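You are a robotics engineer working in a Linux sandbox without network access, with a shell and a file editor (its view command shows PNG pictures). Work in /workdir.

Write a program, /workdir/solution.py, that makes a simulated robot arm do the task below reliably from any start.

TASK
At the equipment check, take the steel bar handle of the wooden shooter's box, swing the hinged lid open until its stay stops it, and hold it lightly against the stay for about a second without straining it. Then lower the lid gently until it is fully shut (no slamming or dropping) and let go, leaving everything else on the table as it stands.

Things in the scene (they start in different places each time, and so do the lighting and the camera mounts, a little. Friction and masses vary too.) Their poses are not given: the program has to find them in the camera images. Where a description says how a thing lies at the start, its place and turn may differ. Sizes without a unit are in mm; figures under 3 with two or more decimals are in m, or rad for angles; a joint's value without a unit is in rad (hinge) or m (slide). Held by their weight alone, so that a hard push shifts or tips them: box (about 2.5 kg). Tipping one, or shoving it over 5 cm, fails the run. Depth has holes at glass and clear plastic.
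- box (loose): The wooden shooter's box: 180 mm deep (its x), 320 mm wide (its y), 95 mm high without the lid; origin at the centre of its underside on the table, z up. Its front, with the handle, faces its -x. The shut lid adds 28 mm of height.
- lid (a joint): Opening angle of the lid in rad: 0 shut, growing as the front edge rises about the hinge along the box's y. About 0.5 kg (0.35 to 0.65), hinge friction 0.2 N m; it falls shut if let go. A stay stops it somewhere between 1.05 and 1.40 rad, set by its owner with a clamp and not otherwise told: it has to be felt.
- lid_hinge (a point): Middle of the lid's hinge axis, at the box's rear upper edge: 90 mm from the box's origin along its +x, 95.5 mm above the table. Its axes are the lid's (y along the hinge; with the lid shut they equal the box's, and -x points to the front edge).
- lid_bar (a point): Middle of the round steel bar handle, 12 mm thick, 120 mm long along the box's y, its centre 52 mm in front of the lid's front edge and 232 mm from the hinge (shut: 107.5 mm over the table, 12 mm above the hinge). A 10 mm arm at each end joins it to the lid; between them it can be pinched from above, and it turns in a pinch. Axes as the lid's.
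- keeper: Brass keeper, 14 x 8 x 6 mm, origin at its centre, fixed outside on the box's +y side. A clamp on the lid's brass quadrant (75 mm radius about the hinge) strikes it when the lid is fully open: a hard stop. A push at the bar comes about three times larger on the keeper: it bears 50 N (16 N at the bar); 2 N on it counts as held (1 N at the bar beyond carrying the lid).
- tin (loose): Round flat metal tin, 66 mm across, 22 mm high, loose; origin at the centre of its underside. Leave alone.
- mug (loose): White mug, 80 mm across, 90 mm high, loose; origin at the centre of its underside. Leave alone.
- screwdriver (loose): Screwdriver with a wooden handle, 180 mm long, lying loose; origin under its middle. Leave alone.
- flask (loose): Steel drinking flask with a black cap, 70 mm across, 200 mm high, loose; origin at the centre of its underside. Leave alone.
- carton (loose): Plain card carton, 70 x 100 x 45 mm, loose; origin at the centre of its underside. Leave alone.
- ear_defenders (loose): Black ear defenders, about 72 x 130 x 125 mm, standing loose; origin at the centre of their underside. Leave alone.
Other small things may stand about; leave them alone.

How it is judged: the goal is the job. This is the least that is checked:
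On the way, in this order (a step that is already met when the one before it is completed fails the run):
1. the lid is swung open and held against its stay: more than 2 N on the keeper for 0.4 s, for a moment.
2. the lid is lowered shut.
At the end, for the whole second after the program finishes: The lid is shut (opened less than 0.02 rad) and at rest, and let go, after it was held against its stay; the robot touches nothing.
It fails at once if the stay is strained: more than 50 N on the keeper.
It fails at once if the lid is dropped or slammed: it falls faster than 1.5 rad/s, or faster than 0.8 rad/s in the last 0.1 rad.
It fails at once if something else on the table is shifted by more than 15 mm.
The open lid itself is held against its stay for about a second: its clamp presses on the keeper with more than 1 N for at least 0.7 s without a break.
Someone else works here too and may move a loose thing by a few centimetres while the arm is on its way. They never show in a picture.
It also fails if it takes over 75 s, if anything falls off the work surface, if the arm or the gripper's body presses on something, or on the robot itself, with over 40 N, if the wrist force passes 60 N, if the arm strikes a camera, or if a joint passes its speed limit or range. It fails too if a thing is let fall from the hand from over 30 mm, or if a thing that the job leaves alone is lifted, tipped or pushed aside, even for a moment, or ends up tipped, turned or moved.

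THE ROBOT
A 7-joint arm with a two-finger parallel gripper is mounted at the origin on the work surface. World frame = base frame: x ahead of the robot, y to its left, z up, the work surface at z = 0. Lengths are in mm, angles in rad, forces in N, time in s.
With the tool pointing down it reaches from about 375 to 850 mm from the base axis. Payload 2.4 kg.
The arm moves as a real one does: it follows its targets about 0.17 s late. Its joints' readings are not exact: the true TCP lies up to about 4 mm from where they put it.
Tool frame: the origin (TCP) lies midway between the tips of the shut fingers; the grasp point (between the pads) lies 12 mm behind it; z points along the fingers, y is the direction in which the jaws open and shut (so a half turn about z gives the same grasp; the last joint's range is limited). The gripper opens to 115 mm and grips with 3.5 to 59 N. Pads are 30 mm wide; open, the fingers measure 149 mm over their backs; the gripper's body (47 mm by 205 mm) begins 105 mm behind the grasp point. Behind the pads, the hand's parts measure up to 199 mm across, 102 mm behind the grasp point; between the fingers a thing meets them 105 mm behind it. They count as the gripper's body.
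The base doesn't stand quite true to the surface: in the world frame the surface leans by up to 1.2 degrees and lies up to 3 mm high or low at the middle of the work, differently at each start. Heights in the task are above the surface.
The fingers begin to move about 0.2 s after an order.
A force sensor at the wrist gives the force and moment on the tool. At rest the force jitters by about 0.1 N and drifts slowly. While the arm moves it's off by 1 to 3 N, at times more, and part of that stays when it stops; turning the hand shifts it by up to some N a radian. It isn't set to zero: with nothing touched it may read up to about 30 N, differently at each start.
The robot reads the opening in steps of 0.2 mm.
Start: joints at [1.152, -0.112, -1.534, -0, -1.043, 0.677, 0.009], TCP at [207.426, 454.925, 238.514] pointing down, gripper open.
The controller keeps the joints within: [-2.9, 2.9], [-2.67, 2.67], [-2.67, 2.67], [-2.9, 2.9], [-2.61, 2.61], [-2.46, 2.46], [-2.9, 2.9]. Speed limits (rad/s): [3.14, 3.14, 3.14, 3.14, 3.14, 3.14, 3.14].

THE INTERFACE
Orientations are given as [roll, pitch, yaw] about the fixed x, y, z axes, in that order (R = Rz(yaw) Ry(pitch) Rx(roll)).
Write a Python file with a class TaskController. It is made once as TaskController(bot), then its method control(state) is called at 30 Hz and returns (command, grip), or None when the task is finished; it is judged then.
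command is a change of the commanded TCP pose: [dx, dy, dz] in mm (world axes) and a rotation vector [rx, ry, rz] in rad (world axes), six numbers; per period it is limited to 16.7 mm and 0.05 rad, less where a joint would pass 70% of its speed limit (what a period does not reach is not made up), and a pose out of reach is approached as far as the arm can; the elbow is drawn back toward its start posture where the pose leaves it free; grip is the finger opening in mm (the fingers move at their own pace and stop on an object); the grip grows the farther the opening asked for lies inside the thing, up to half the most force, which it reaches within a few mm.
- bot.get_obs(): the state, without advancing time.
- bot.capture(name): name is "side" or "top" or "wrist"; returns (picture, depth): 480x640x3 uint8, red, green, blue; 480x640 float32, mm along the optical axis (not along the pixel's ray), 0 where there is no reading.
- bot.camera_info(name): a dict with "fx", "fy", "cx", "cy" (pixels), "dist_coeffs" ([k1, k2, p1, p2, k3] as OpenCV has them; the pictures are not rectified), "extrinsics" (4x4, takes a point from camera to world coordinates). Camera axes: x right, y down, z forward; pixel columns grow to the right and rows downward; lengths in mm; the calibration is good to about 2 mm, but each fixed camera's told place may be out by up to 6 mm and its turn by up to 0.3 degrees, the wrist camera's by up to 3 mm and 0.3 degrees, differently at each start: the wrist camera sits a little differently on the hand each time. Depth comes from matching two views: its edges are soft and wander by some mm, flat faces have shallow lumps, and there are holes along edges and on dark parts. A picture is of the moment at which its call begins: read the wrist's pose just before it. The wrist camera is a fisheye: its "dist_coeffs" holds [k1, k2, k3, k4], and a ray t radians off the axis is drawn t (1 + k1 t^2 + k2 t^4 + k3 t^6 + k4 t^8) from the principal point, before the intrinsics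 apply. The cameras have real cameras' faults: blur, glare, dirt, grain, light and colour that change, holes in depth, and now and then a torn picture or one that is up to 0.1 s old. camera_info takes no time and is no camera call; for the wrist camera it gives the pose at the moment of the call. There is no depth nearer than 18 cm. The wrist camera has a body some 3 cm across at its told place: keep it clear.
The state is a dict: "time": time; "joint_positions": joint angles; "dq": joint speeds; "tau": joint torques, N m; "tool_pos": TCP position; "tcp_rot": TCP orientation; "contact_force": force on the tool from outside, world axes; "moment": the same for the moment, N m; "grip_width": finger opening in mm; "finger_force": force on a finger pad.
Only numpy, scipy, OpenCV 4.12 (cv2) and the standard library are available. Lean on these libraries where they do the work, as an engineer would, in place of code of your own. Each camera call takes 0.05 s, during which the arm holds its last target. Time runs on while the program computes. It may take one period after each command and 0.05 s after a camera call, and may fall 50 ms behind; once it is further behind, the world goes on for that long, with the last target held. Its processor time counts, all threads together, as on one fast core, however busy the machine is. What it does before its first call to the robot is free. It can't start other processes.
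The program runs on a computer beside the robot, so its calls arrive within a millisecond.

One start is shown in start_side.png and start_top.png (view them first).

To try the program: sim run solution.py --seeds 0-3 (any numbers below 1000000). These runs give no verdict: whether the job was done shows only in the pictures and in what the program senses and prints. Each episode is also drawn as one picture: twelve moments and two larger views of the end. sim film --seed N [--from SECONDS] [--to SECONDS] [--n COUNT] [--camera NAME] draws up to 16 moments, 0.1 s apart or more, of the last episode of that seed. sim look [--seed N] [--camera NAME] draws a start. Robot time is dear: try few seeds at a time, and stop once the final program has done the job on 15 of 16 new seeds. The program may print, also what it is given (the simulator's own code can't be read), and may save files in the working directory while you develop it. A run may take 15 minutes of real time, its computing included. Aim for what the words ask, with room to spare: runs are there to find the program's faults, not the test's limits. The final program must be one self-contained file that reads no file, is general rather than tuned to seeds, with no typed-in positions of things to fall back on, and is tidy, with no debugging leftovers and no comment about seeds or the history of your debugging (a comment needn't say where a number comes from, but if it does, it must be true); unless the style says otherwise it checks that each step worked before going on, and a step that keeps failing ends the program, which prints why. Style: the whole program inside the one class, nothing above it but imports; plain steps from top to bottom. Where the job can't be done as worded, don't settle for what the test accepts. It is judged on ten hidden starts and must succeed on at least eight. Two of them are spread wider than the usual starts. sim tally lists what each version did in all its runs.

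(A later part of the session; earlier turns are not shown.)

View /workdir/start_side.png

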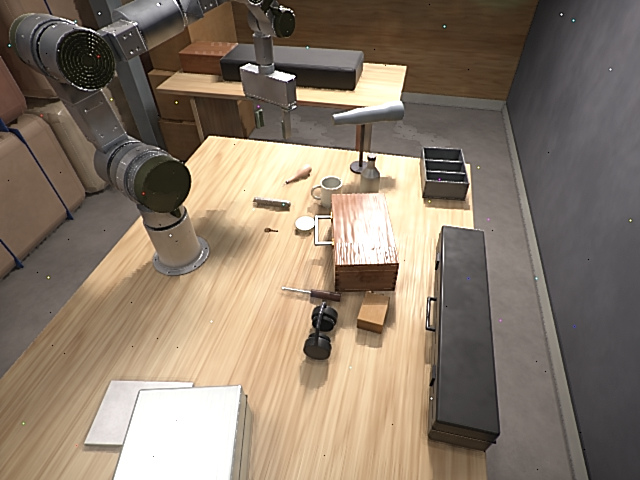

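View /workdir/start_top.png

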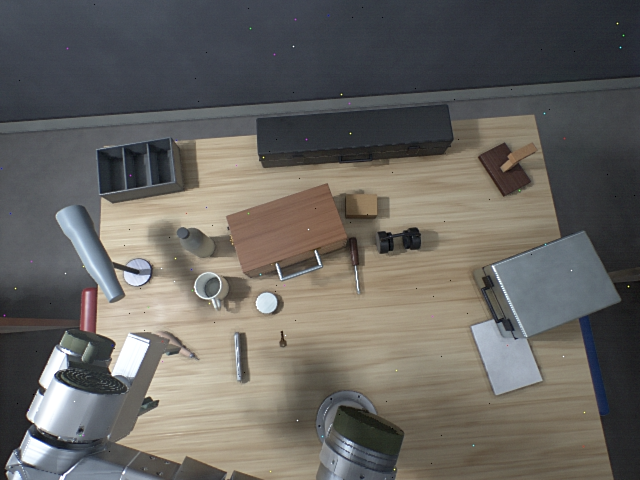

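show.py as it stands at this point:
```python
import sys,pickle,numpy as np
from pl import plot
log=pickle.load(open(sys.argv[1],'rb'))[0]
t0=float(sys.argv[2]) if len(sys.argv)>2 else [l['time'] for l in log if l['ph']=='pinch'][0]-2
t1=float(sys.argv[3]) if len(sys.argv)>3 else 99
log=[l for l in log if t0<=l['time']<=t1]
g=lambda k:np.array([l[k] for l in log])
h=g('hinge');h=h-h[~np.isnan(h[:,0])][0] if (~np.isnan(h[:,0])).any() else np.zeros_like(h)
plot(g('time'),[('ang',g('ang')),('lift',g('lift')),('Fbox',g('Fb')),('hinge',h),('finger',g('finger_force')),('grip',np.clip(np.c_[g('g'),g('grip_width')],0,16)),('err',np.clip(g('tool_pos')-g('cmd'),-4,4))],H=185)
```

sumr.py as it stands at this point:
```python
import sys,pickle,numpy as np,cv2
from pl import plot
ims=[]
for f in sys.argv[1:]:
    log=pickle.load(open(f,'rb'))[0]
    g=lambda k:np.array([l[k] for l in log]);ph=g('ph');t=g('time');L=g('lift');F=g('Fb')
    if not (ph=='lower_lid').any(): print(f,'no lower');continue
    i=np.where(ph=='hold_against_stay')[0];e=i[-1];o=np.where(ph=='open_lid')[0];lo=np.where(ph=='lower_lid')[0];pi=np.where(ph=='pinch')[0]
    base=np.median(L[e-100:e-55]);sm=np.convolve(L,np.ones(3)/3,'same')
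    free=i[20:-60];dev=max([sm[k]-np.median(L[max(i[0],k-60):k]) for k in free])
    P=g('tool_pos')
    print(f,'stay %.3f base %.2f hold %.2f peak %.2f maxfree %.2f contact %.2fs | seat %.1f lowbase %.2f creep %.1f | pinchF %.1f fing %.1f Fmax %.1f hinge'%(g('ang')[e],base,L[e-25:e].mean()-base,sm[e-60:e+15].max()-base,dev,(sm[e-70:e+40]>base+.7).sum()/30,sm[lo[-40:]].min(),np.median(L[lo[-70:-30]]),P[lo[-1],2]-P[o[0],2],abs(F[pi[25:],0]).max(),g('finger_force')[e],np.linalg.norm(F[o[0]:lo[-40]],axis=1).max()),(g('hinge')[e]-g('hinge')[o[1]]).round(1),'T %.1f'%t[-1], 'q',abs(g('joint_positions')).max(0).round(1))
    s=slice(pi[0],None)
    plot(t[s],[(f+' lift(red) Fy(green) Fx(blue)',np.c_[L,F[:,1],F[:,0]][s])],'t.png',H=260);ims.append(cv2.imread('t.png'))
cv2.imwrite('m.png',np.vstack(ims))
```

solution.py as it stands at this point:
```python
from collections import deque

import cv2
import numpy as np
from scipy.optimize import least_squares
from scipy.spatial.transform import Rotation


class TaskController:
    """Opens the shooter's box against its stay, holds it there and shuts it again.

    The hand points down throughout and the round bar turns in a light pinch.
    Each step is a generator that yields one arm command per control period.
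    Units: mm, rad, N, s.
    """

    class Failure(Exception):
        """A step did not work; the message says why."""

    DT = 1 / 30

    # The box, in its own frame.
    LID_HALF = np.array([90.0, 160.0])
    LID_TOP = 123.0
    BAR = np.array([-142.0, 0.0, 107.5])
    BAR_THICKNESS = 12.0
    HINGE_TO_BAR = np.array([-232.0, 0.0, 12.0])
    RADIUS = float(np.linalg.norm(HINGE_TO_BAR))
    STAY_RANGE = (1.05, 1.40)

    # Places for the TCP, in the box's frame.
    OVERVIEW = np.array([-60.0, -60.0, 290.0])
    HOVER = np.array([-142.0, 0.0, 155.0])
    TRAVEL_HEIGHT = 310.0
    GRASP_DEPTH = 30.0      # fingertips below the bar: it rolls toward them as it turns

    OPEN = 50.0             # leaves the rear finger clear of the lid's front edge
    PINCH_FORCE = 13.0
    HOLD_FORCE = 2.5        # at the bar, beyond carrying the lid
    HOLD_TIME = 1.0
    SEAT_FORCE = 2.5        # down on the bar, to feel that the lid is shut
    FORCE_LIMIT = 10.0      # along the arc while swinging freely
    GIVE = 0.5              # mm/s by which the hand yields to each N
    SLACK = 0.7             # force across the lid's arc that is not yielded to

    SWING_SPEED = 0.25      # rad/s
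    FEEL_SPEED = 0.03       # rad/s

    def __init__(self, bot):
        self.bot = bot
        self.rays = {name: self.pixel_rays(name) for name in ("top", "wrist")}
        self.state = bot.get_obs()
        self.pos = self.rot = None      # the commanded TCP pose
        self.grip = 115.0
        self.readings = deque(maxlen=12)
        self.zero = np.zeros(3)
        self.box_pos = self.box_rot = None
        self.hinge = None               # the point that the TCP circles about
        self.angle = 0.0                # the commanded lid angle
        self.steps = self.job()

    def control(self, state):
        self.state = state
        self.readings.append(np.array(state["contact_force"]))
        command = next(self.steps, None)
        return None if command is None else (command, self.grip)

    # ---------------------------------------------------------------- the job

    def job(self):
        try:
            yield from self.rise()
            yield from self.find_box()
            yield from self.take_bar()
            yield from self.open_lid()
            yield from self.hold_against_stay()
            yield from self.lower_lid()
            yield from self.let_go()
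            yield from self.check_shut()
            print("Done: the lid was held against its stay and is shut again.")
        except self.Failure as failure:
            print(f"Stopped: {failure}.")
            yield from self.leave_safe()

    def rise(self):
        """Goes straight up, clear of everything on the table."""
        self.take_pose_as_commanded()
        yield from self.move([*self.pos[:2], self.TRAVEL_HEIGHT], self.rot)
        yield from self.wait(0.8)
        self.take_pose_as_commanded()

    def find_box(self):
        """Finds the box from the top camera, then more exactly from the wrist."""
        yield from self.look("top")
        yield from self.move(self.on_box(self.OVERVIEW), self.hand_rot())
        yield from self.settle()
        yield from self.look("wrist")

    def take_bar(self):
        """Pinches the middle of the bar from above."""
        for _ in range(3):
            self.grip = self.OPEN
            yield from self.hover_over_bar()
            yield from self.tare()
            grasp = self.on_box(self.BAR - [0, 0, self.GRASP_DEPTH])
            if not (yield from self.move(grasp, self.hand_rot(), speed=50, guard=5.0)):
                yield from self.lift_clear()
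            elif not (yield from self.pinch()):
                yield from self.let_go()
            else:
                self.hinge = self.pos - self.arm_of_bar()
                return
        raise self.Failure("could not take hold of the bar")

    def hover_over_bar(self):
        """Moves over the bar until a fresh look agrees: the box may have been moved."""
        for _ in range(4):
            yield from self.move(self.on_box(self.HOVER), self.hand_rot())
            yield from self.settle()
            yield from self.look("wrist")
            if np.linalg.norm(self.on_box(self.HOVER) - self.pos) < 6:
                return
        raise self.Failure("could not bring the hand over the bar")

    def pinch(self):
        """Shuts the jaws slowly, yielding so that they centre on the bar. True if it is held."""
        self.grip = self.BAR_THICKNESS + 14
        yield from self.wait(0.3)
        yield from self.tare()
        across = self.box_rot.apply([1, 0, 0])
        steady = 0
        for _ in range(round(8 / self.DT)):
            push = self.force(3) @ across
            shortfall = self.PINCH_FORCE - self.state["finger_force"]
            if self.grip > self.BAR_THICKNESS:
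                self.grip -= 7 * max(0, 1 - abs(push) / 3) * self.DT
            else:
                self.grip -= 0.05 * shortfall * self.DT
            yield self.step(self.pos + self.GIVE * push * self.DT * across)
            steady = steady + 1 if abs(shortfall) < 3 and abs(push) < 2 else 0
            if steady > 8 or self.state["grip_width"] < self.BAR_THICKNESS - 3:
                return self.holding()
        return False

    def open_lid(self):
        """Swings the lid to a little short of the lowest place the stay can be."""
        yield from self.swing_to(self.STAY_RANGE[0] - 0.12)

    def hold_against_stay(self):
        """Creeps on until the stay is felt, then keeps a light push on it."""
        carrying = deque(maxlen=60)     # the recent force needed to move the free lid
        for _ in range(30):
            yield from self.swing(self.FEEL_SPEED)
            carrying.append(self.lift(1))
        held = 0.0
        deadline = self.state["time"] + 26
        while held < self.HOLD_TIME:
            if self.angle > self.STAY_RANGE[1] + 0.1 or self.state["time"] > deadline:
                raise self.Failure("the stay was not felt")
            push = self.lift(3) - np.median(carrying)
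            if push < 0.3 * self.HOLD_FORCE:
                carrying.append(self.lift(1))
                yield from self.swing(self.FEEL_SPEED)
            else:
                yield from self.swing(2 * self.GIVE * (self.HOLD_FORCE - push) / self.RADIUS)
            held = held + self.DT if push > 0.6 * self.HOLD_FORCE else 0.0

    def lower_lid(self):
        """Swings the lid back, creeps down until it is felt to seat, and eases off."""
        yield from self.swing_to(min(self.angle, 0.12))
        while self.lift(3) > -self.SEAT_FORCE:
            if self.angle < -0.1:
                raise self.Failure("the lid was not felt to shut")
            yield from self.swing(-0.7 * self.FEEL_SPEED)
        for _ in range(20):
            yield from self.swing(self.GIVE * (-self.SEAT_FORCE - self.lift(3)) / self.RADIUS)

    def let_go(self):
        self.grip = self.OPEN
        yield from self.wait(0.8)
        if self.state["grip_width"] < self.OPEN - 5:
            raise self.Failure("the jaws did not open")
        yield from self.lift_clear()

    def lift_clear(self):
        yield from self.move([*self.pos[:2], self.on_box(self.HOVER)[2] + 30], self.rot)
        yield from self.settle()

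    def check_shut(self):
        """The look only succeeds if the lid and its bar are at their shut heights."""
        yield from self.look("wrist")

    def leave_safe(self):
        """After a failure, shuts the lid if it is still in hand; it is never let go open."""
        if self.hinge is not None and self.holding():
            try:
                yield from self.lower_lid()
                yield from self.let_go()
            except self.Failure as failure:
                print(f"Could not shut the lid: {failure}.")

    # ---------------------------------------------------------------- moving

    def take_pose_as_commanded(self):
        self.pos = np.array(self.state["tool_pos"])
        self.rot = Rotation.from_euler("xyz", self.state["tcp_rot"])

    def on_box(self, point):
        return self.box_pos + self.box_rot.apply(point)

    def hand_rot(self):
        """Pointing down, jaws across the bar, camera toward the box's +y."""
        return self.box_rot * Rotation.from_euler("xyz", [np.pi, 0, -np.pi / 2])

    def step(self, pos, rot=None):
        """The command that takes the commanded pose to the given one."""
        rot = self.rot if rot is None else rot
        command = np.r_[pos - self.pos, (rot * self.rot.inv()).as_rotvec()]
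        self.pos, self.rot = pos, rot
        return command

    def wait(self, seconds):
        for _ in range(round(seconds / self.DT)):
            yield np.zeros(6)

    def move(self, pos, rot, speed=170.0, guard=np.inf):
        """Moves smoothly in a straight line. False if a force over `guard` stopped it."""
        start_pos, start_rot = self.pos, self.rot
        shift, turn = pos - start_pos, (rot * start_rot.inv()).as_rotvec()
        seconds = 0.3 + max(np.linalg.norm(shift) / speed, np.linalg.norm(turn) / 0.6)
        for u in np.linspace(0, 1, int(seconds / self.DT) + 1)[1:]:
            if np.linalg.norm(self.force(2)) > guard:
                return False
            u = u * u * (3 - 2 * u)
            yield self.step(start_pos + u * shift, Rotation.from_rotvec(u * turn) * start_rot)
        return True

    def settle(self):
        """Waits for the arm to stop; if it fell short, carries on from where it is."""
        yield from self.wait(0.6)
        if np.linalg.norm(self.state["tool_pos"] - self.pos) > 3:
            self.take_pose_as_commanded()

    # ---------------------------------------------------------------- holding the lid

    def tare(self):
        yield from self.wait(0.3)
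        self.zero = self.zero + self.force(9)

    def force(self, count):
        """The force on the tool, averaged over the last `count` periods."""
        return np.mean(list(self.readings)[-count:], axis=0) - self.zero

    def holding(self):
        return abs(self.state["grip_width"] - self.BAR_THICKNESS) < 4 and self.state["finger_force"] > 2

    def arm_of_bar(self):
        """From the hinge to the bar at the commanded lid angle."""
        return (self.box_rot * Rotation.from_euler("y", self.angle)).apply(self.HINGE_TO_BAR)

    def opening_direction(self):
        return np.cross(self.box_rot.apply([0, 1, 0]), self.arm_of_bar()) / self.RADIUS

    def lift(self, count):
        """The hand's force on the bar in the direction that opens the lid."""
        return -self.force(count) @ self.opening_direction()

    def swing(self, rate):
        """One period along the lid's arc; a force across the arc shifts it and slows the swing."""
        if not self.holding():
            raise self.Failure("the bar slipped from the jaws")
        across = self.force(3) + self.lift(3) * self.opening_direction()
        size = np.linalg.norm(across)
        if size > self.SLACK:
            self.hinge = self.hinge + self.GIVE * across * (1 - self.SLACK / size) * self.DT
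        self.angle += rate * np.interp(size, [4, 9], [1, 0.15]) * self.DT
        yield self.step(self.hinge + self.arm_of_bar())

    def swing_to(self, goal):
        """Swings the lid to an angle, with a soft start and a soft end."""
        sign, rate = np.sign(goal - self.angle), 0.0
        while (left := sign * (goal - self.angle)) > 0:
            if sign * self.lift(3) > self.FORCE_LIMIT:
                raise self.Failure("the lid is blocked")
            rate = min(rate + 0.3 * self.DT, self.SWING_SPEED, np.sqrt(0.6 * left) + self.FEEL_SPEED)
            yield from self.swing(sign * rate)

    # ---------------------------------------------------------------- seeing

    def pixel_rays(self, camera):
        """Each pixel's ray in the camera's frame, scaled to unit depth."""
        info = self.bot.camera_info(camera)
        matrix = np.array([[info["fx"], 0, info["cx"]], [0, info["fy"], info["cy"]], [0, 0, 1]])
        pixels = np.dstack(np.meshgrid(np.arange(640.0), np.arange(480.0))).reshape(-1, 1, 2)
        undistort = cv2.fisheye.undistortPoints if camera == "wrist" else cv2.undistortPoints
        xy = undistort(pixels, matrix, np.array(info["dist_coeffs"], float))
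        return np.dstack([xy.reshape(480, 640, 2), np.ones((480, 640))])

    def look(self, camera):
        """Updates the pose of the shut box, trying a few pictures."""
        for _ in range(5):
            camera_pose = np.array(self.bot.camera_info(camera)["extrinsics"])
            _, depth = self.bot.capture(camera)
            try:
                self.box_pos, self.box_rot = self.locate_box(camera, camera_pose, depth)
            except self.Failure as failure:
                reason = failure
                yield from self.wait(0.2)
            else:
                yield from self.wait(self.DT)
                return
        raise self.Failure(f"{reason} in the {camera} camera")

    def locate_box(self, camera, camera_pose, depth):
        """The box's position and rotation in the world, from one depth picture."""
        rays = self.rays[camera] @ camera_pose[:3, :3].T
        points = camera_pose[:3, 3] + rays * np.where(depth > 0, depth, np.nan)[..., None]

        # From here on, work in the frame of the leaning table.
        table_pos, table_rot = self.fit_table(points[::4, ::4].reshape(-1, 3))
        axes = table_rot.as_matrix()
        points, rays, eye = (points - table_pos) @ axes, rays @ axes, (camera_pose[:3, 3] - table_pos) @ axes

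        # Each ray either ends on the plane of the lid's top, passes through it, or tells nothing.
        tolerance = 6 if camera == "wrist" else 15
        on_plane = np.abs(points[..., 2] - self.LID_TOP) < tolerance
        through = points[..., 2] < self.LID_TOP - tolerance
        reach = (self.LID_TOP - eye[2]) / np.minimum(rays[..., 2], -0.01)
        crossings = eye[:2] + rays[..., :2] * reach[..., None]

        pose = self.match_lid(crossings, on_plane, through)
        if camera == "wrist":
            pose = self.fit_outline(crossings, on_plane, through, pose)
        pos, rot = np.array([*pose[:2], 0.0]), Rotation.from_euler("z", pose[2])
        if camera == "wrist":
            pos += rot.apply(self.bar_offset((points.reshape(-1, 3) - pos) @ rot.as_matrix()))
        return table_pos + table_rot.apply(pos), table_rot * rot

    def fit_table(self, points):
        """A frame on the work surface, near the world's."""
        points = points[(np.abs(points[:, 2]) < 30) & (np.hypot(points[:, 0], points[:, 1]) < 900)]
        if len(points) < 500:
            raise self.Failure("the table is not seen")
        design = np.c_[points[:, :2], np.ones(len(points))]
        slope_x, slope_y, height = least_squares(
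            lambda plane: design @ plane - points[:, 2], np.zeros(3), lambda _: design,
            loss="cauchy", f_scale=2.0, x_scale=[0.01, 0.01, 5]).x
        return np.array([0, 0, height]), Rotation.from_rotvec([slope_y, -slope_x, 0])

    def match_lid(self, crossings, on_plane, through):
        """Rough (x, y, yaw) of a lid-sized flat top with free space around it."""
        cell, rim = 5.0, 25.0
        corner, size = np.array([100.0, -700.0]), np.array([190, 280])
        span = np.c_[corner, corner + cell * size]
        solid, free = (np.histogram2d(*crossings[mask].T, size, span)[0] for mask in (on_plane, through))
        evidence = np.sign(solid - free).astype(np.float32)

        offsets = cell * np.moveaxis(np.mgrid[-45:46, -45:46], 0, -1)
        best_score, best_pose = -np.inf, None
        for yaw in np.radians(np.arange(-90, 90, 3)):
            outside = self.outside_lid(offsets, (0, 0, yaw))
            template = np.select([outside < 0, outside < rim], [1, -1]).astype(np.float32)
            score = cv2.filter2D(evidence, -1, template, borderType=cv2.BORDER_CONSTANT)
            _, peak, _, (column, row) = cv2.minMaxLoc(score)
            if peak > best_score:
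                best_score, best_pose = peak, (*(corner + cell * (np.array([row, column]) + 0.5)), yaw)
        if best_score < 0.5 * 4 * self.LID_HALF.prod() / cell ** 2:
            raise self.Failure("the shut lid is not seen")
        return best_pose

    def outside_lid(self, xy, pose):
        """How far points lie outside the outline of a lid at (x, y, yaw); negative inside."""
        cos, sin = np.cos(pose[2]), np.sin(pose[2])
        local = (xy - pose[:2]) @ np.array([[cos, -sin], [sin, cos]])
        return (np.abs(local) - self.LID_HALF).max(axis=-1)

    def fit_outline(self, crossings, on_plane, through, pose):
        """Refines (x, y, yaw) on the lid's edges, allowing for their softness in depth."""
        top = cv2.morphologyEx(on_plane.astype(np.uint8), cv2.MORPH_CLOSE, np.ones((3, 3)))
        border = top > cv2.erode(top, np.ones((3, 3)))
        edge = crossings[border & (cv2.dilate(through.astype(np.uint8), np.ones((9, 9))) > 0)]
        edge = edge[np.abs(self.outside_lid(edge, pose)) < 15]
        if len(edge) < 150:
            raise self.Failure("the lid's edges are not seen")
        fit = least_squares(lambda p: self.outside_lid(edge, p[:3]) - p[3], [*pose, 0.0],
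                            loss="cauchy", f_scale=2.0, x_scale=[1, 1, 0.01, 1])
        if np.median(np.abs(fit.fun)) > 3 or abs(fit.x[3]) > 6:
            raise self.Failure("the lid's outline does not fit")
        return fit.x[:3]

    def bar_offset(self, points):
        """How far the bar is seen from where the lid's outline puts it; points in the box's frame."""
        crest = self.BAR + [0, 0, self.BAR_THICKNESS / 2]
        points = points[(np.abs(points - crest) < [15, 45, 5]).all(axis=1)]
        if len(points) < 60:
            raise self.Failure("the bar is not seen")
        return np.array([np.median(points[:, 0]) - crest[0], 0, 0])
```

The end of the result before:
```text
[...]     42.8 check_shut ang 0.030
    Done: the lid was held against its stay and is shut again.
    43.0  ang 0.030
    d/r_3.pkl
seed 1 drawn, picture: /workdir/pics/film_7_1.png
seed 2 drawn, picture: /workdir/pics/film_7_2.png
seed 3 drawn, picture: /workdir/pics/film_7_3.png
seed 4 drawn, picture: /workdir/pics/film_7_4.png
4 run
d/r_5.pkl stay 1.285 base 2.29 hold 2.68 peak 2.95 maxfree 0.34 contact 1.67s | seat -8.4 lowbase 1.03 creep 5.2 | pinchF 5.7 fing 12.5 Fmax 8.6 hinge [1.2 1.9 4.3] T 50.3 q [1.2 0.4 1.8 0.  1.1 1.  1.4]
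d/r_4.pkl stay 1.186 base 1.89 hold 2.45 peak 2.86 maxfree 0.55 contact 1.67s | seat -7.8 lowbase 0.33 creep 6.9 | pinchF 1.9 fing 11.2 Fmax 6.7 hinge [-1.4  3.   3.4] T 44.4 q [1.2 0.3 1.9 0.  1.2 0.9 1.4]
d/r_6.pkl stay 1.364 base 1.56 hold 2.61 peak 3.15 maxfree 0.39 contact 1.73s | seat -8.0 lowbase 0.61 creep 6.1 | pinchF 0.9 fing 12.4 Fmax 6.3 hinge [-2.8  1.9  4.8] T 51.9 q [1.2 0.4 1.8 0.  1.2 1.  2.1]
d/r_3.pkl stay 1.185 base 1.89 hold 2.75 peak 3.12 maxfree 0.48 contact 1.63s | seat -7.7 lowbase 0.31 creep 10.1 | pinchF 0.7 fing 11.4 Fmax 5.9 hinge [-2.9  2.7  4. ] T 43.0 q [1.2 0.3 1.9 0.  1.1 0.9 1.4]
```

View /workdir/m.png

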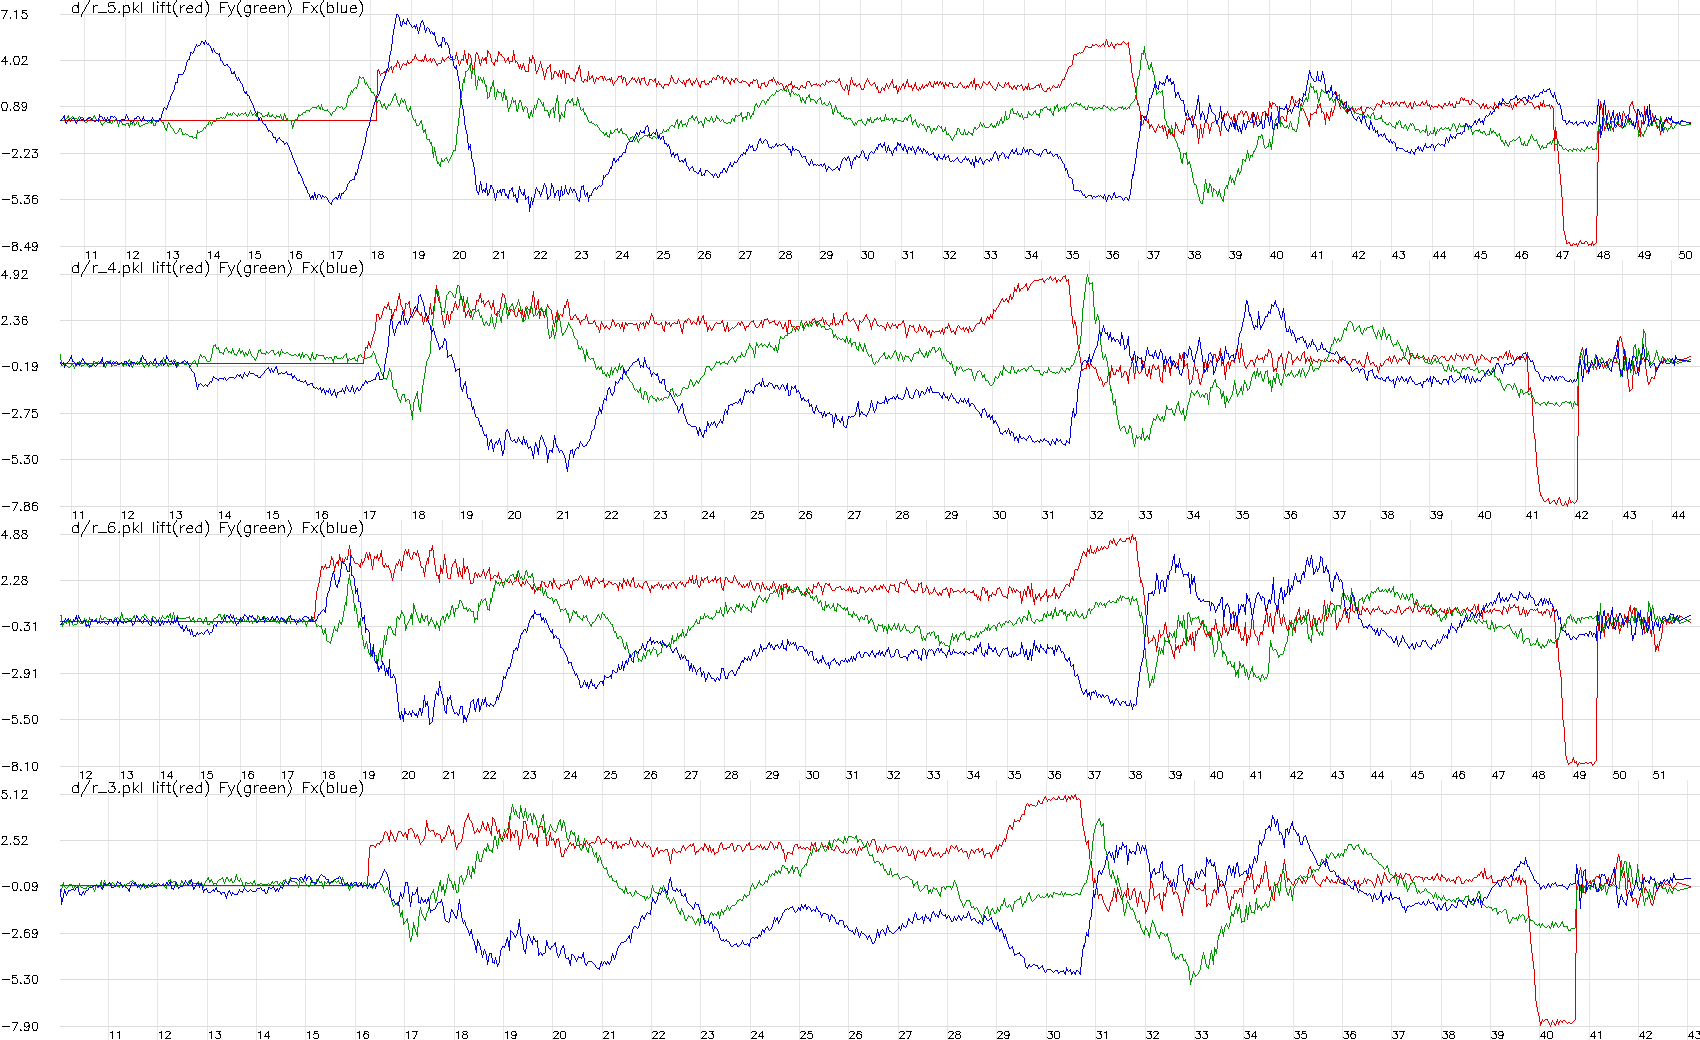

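```bash
cd /workdir; python3 show.py d/r_5.pkl 10 22
```

View /workdir/m.png

View /workdir/pics/film_7_3.png

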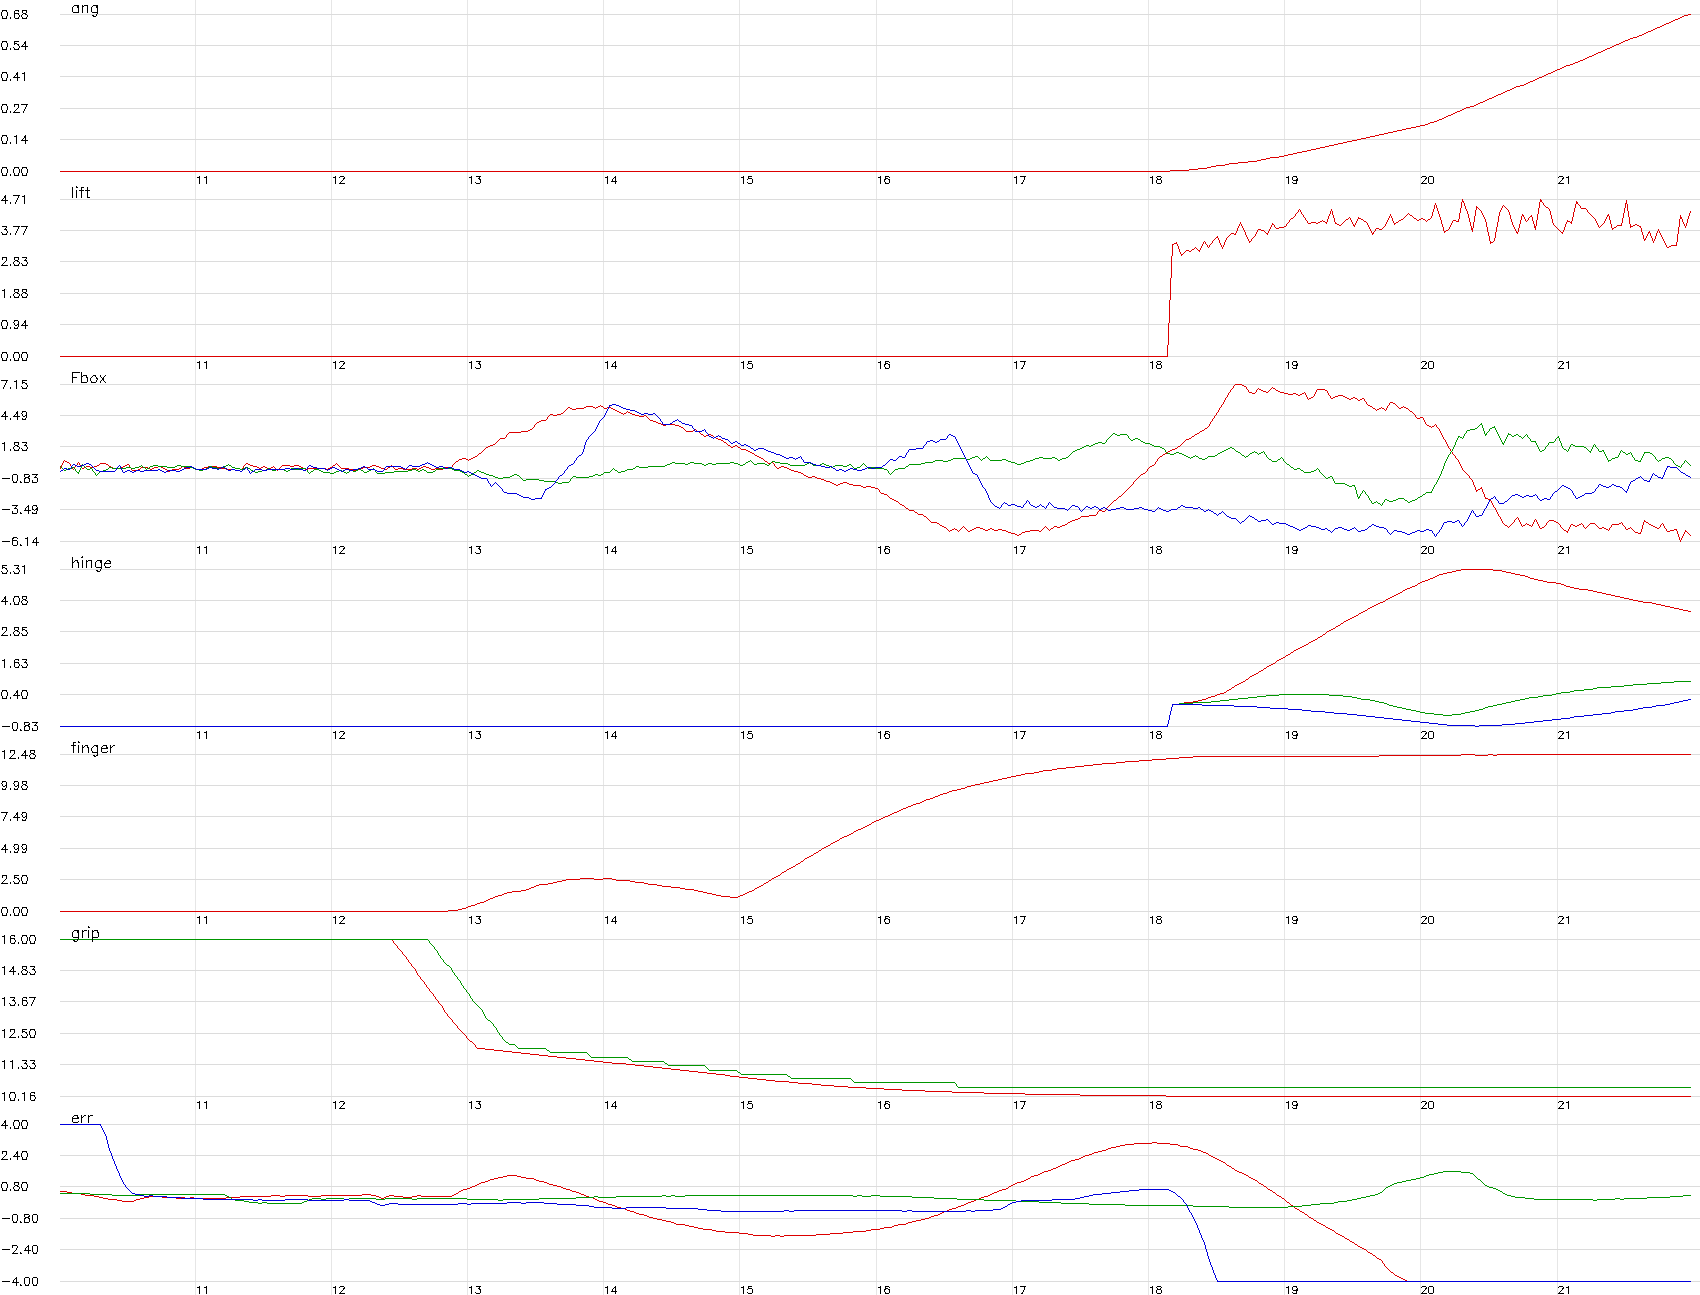

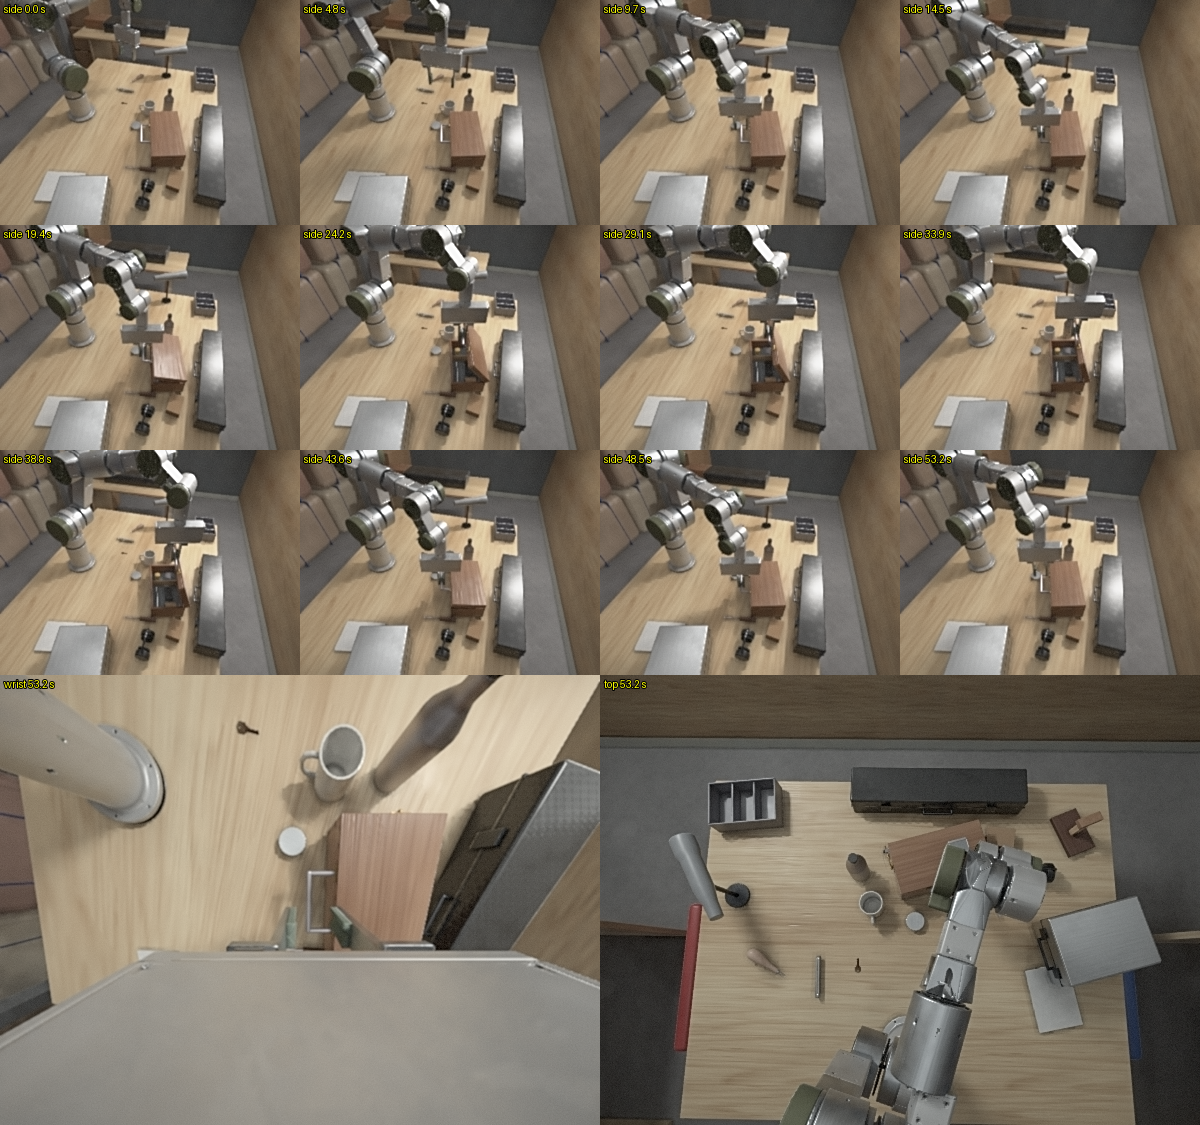

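```bash
cd /workdir; python3 - <<'E'
import re
s=open('solution.py').read()
def rep(a,b):
    global s
    assert a in s,a
    s=s.replace(a,b)
def fn(name,new):
    global s
    m=re.search(r'    def %s\(.*?(?=\n    def |\n    # -----|\Z)'%name,s,re.S)
    s=s[:m.start()]+new.lstrip('\n')+s[m.end():]
rep("""    GIVE = 0.5              # mm/s by which the hand yields to each N
    SLACK = 0.7             # force across the lid's arc that is not yielded to""",
"""    GIVE = 0.8              # mm/s by which the hand yields to each N
    FOLLOW = 1.5            # mm/s by which it yields to each mm it is deflected: damping""")
fn('pinch','''
    def pinch(self):
        """Shuts the jaws slowly, yielding so that they centre on the bar. True if it is held."""
        self.grip = self.BAR_THICKNESS + 14
        yield from self.wait(0.3)
        yield from self.tare()
        across = self.box_rot.apply([1, 0, 0])
        both_pads, steady = False, 0
        for _ in range(round(8 / self.DT)):
            push = abs(self.force(3) @ across)
            shortfall = self.PINCH_FORCE - self.state["finger_force"]
            both_pads = both_pads or self.state["finger_force"] > push / 2 + 1.5
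            closing = 0.08 * shortfall if both_pads else np.interp(push, [0.5, 3], [6, 0.7])
            self.grip = max(self.grip - closing * self.DT, 0.0)
            yield self.step(self.pos + (self.yielding(self.pos) @ across) * across)
            steady = steady + 1 if abs(shortfall) < 3 else 0
            if steady > 12 or self.state["grip_width"] < self.BAR_THICKNESS / 2:
                return self.holding()
        return False
''')
rep("2 * self.GIVE * (self.HOLD","self.GIVE * (self.HOLD")
fn('lower_lid','''
    def lower_lid(self):
        """Swings the lid back, then creeps down until it is felt to rest on the box."""
        yield from self.swing_to(min(self.angle, 0.12))
        seated = 0
        while seated < 9:
            if self.angle < -0.1:
                raise self.Failure("the lid was not felt to shut")
            seated = seated + 1 if self.lift(3) < -self.SEAT_FORCE else 0
            yield from self.swing(0.0 if seated else -0.8 * self.FEEL_SPEED)
''')
fn('swing','''
    def yielding(self, target):
        """The shift, for one period, that gives way to what pushes the hand off its target."""
        return (self.GIVE * self.force(3) + self.FOLLOW * (self.state["tool_pos"] - target)) * self.DT

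    def swing(self, rate):
        """One period along the lid's arc; a force across the arc shifts it and slows the swing."""
        if not self.holding():
            raise self.Failure("the bar slipped from the jaws")
        along = self.opening_direction()
        across = np.eye(3) - np.outer(along, along)
        self.hinge = self.hinge + across @ self.yielding(self.pos)
        self.angle += rate * np.interp(np.linalg.norm(across @ self.force(3)), [4, 9], [1, 0.15]) * self.DT
        yield self.step(self.hinge + self.arm_of_bar())
''')
open('solution.py','w').write(s)
E
./mk.sh
sim run dev.py --seeds 1,5,6,7 | tee o.txt | grep -v ' ang '; python3 sumr.py $(grep -o 'd/r_.*pkl' o.txt)
```

View /workdir/m.png

```text
seed 1: ran (46.98 s, 0.68 s of it while the program computed)
  peaks (forces smoothed over 0.04 s; joint_speed as a share of its limit): {'wrist_N': 10.29, 'joint_speed': 0.21}
  printed:
      1.6 top [478.  107.   94.4] [ 0.08  0.98 -6.  ]
      5.9 wrist [485.   98.4 106.1] [-0.13  0.74 -6.05]
      7.9 wrist [482.2  97.8 106.5] [-0.11  0.76 -6.43]
      45.4 wrist [482.7  97.4 106.5] [-0.1   0.76 -6.3 ]
    Done: the lid was held against its stay and is shut again.
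    d/r_10.pkl
seed 5: ran (49.68 s, 0.68 s of it while the program computed)
  peaks (forces smoothed over 0.04 s; joint_speed as a share of its limit): {'wrist_N': 9.35, 'joint_speed': 0.22}
  printed:
      1.6 top [427.3  17.9 101.7] [ 0.96  0.19 -9.  ]
      6.1 wrist [438.1  15.5 103.4] [ 1.05 -0.14 -7.92]
      8.2 wrist [435.2  14.9 103.9] [ 1.1  -0.12 -8.55]
      48.1 wrist [435.4  14.7 104. ] [ 1.09 -0.12 -8.46]
    Done: the lid was held against its stay and is shut again.
    d/r_9.pkl
seed 6: ran (38.23 s, 0.69 s of it while the program computed)
  peaks (forces smoothed over 0.04 s; joint_speed as a share of its limit): {'wrist_N': 10.23, 'joint_speed': 0.27}
  printed:
      1.5 top [438.7 -51.4 117.6] [ 0.23  0.66 18.  ]
      6.3 wrist [449.2 -45.1 113.3] [ 0.28  0.5  17.64]
      8.5 wrist [446.4 -45.6 113.2] [ 0.29  0.49 17.25]
      36.6 wrist [446.4 -45.9 113.4] [ 0.3   0.5  17.52]
    Done: the lid was held against its stay and is shut again.
    d/r_7.pkl
seed 7: ran (47.33 s, 0.97 s of it while the program computed)
  peaks (forces smoothed over 0.04 s; joint_speed as a share of its limit): {'wrist_N': 10.53, 'joint_speed': 0.2}
  printed:
      1.6 top [426.2  34.3 110.2] [  1.15  -0.07 -36.  ]
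      6.1 wrist [436.5  35.3 108.3] [  1.07  -0.14 -36.69]
      8.4 wrist [433.3  36.8 108.4] [  1.11  -0.09 -37.04]
      45.7 wrist [433.6  37.1 108.5] [  1.12  -0.08 -36.93]
    Done: the lid was held against its stay and is shut again.
    d/r_8.pkl
seed 1 drawn, picture: /workdir/pics/film_11_1.png
seed 5 drawn, picture: /workdir/pics/film_11_5.png
seed 6 drawn, picture: /workdir/pics/film_11_6.png
seed 7 drawn, picture: /workdir/pics/film_11_7.png
4 run
d/r_10.pkl stay 1.291 base 2.16 hold 2.79 peak 3.28 maxfree 0.41 contact 1.70s | seat -9.1 lowbase 0.74 creep 5.6 | pinchF 3.7 fing 15.2 Fmax 6.2 hinge [-3.5  2.5  4.2] T 45.7 q [1.2 0.4 1.8 0.  1.1 1.  1.4]
d/r_9.pkl stay 1.382 base 1.69 hold 2.79 peak 3.31 maxfree 0.41 contact 1.67s | seat -8.3 lowbase 0.03 creep 7.0 | pinchF 3.0 fing 12.4 Fmax 5.8 hinge [-2.3  4.8  5.1] T 48.3 q [1.2 0.4 2.  0.  1.2 0.9 1.5]
d/r_7.pkl stay 1.043 base 2.26 hold 2.50 peak 2.90 maxfree 0.47 contact 1.70s | seat -9.1 lowbase 0.36 creep -0.4 | pinchF 3.4 fing 13.8 Fmax 6.8 hinge [0.3 1.5 0.7] T 36.9 q [1.2 0.3 1.9 0.  1.2 0.8 2. ]
d/r_8.pkl stay 1.294 base 2.16 hold 2.65 peak 2.86 maxfree 0.44 contact 1.70s | seat -9.2 lowbase 0.51 creep 4.7 | pinchF 2.8 fing 15.1 Fmax 7.0 hinge [-2.9  2.6  3.1] T 46.0 q [1.2 0.4 2.  0.  1.2 0.8 1.1]
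```

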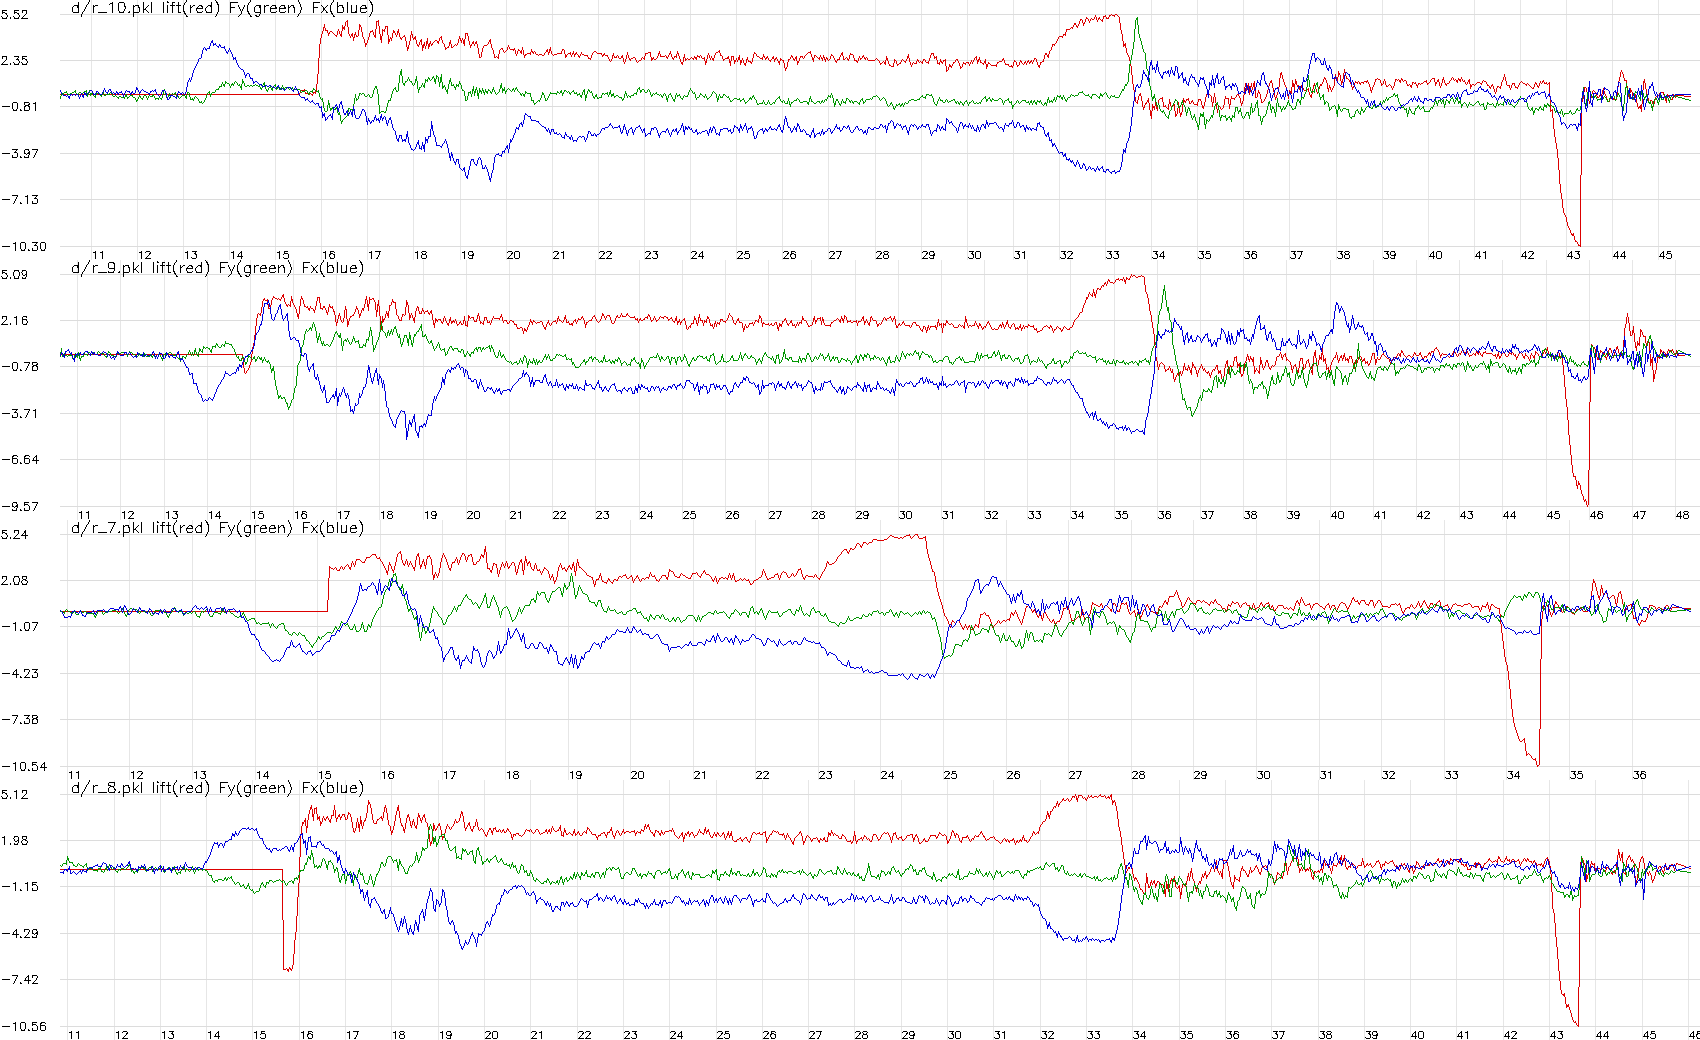

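```bash
cd /workdir; python3 - <<'E'
import pickle,numpy as np
for f in (7,8,9,10):
    log=pickle.load(open(f'd/r_{f}.pkl','rb'))[0]
    g=lambda k:np.array([l[k] for l in log]);e=np.where(g('ph')=='hold_against_stay')[0][-1]
    P=g('tool_pos');k=np.arange(e-66,e+1,6)
    print(np.linalg.norm(P[k]-P[e],axis=1).round(1),g('lift')[k].round(1))
s=open('solution.py').read()
def rep(a,b):
    global s
    assert a in s,a
    s=s.replace(a,b)
rep("""            yield from self.tare()
            grasp = self.on_box(self.BAR - [0, 0, self.GRASP_DEPTH])
            if not (yield from self.move(grasp, self.hand_rot(), speed=50, guard=5.0)):
                yield from self.lift_clear()
""","""            if not (yield from self.descend()):
                yield from self.lift_clear()
""")
rep('''    def pinch(self):''','''    def descend(self):
        """Lowers the open jaws around the bar. False if a finger met something on the way."""
        yield from self.tare()
        yield from self.move(self.on_box([*self.BAR[:2], self.LID_TOP + 10]), self.hand_rot())
        grasp = self.on_box(self.BAR - [0, 0, self.GRASP_DEPTH])
        for pos in np.linspace(self.pos, grasp, round(2.8 / self.DT)):
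            if np.linalg.norm(self.force(2)) > self.BUMP_FORCE:
                yield self.step(self.state["tool_pos"] + [0, 0, 3])
                return False
            yield self.step(pos)
        return True

    def pinch(self):''')
rep("    FORCE_LIMIT","    BUMP_FORCE = 5.0        # on the way down to the bar\n    FORCE_LIMIT")
rep('''    def move(self, pos, rot, speed=170.0, guard=np.inf):
        """Moves smoothly in a straight line. False if a force over `guard` stopped it."""''','''    def move(self, pos, rot):
        """Moves in a straight line, with a soft start and a soft end."""''')
rep("np.linalg.norm(shift) / speed, np.linalg.norm(turn) / 0.6","np.linalg.norm(shift) / self.MOVE_SPEED, np.linalg.norm(turn) / self.TURN_SPEED")
rep("""            if np.linalg.norm(self.force(2)) > guard:
                return False
""","")
rep("* start_rot)\n        return True\n","* start_rot)\n")
rep("    SWING_SPEED","    MOVE_SPEED = 170.0      # mm/s\n    TURN_SPEED = 0.6        # rad/s\n    SWING_SPEED")
open('solution.py','w').write(s)
E
./mk.sh; { cat dev.py; cat <<'E'
_C=TaskController
class TaskController(_C):
    n=0
    def descend(s):
        s.n+=1
        if s.n==1: s.box_pos=s.on_box([30,0,0])
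        if s.n==2: s.box_pos=s.on_box([-48,0,0])
        r=yield from super().descend()
        print('descend',s.n,r,s.state['time'])
        return r
    def look(s,c):
        yield from super().look(c)
        if len(s.pics)==2: s.box_pos=s.on_box([-35,35,0])
E
} > inj.py; sim run inj.py --seeds 8
```

```text
[8.2 6.8 5.4 4.  2.7 1.7 1.  0.6 0.3 0.2 0.  0. ] [2.2 2.1 2.6 2.2 2.3 3.1 4.  4.3 4.6 4.8 5.1 5. ]
[8.3 6.9 5.5 4.2 2.8 1.7 0.9 0.4 0.2 0.1 0.  0. ] [2.3 2.  2.  1.9 2.2 3.  3.5 4.3 4.8 4.6 4.7 4.9]
[8.5 7.1 5.6 4.3 3.  2.  1.1 0.6 0.3 0.2 0.1 0. ] [1.6 1.7 1.8 1.6 1.6 2.3 3.6 3.6 4.3 4.6 4.7 4.8]
[8.7 7.2 5.9 4.4 3.  2.1 1.2 0.7 0.4 0.2 0.1 0. ] [2.5 1.9 2.1 2.3 2.2 3.  4.  4.4 4.6 5.3 5.4 5.4]
seed 8: ran (61.33 s, 1.57 s of it while the program computed)
  peaks (forces smoothed over 0.04 s; joint_speed as a share of its limit): {'wrist_N': 15.27, 'joint_speed': 0.23}
  printed:
    0.1 rise ang 0.000
      1.6 top [486.5  10.4 107.1] [-0.14  0.45  3.  ]
    1.6 find_box ang 0.000
      6.3 wrist [494.2  11.8 102. ] [-0.1  -0.04  3.9 ]
    6.7 take_bar ang 0.000
      8.7 wrist [489.2  10.7 104.2] [-0.04 -0.02  3.31]
      10.2 wrist [490.9  10.3 103.9] [-0.06 -0.03  3.58]
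    descend 1 False 11.95
      14.2 wrist [491.7  11.3 103.6] [-0.06 -0.03  3.57]
      15.5 wrist [491.1  10.2 103.9] [-0.06 -0.03  3.67]
    descend 2 True 19.45
    19.4 pinch ang 0.000
    23.6 take_bar ang 0.000
      27.0 wrist [489.8   9.4 104.4] [-0.06 -0.02  3.45]
      28.4 wrist [491.   10.2 103.9] [-0.06 -0.03  3.65]
    descend 3 True 32.2083
    32.2 pinch ang 0.000
    37.0 open_lid ang 0.000
    41.4 hold_against_stay ang 0.932
    48.0 lower_lid ang 1.095
    57.5 let_go ang 0.008
      59.8 wrist [491.4   9.8 103.7] [-0.04 -0.03  3.89]
    59.8 check_shut ang 0.008
    Done: the lid was held against its stay and is shut again.
    60.0  ang 0.008
    d/r_11.pkl
seed 8 drawn, picture: /workdir/pics/film_12_8.png
1 run
```

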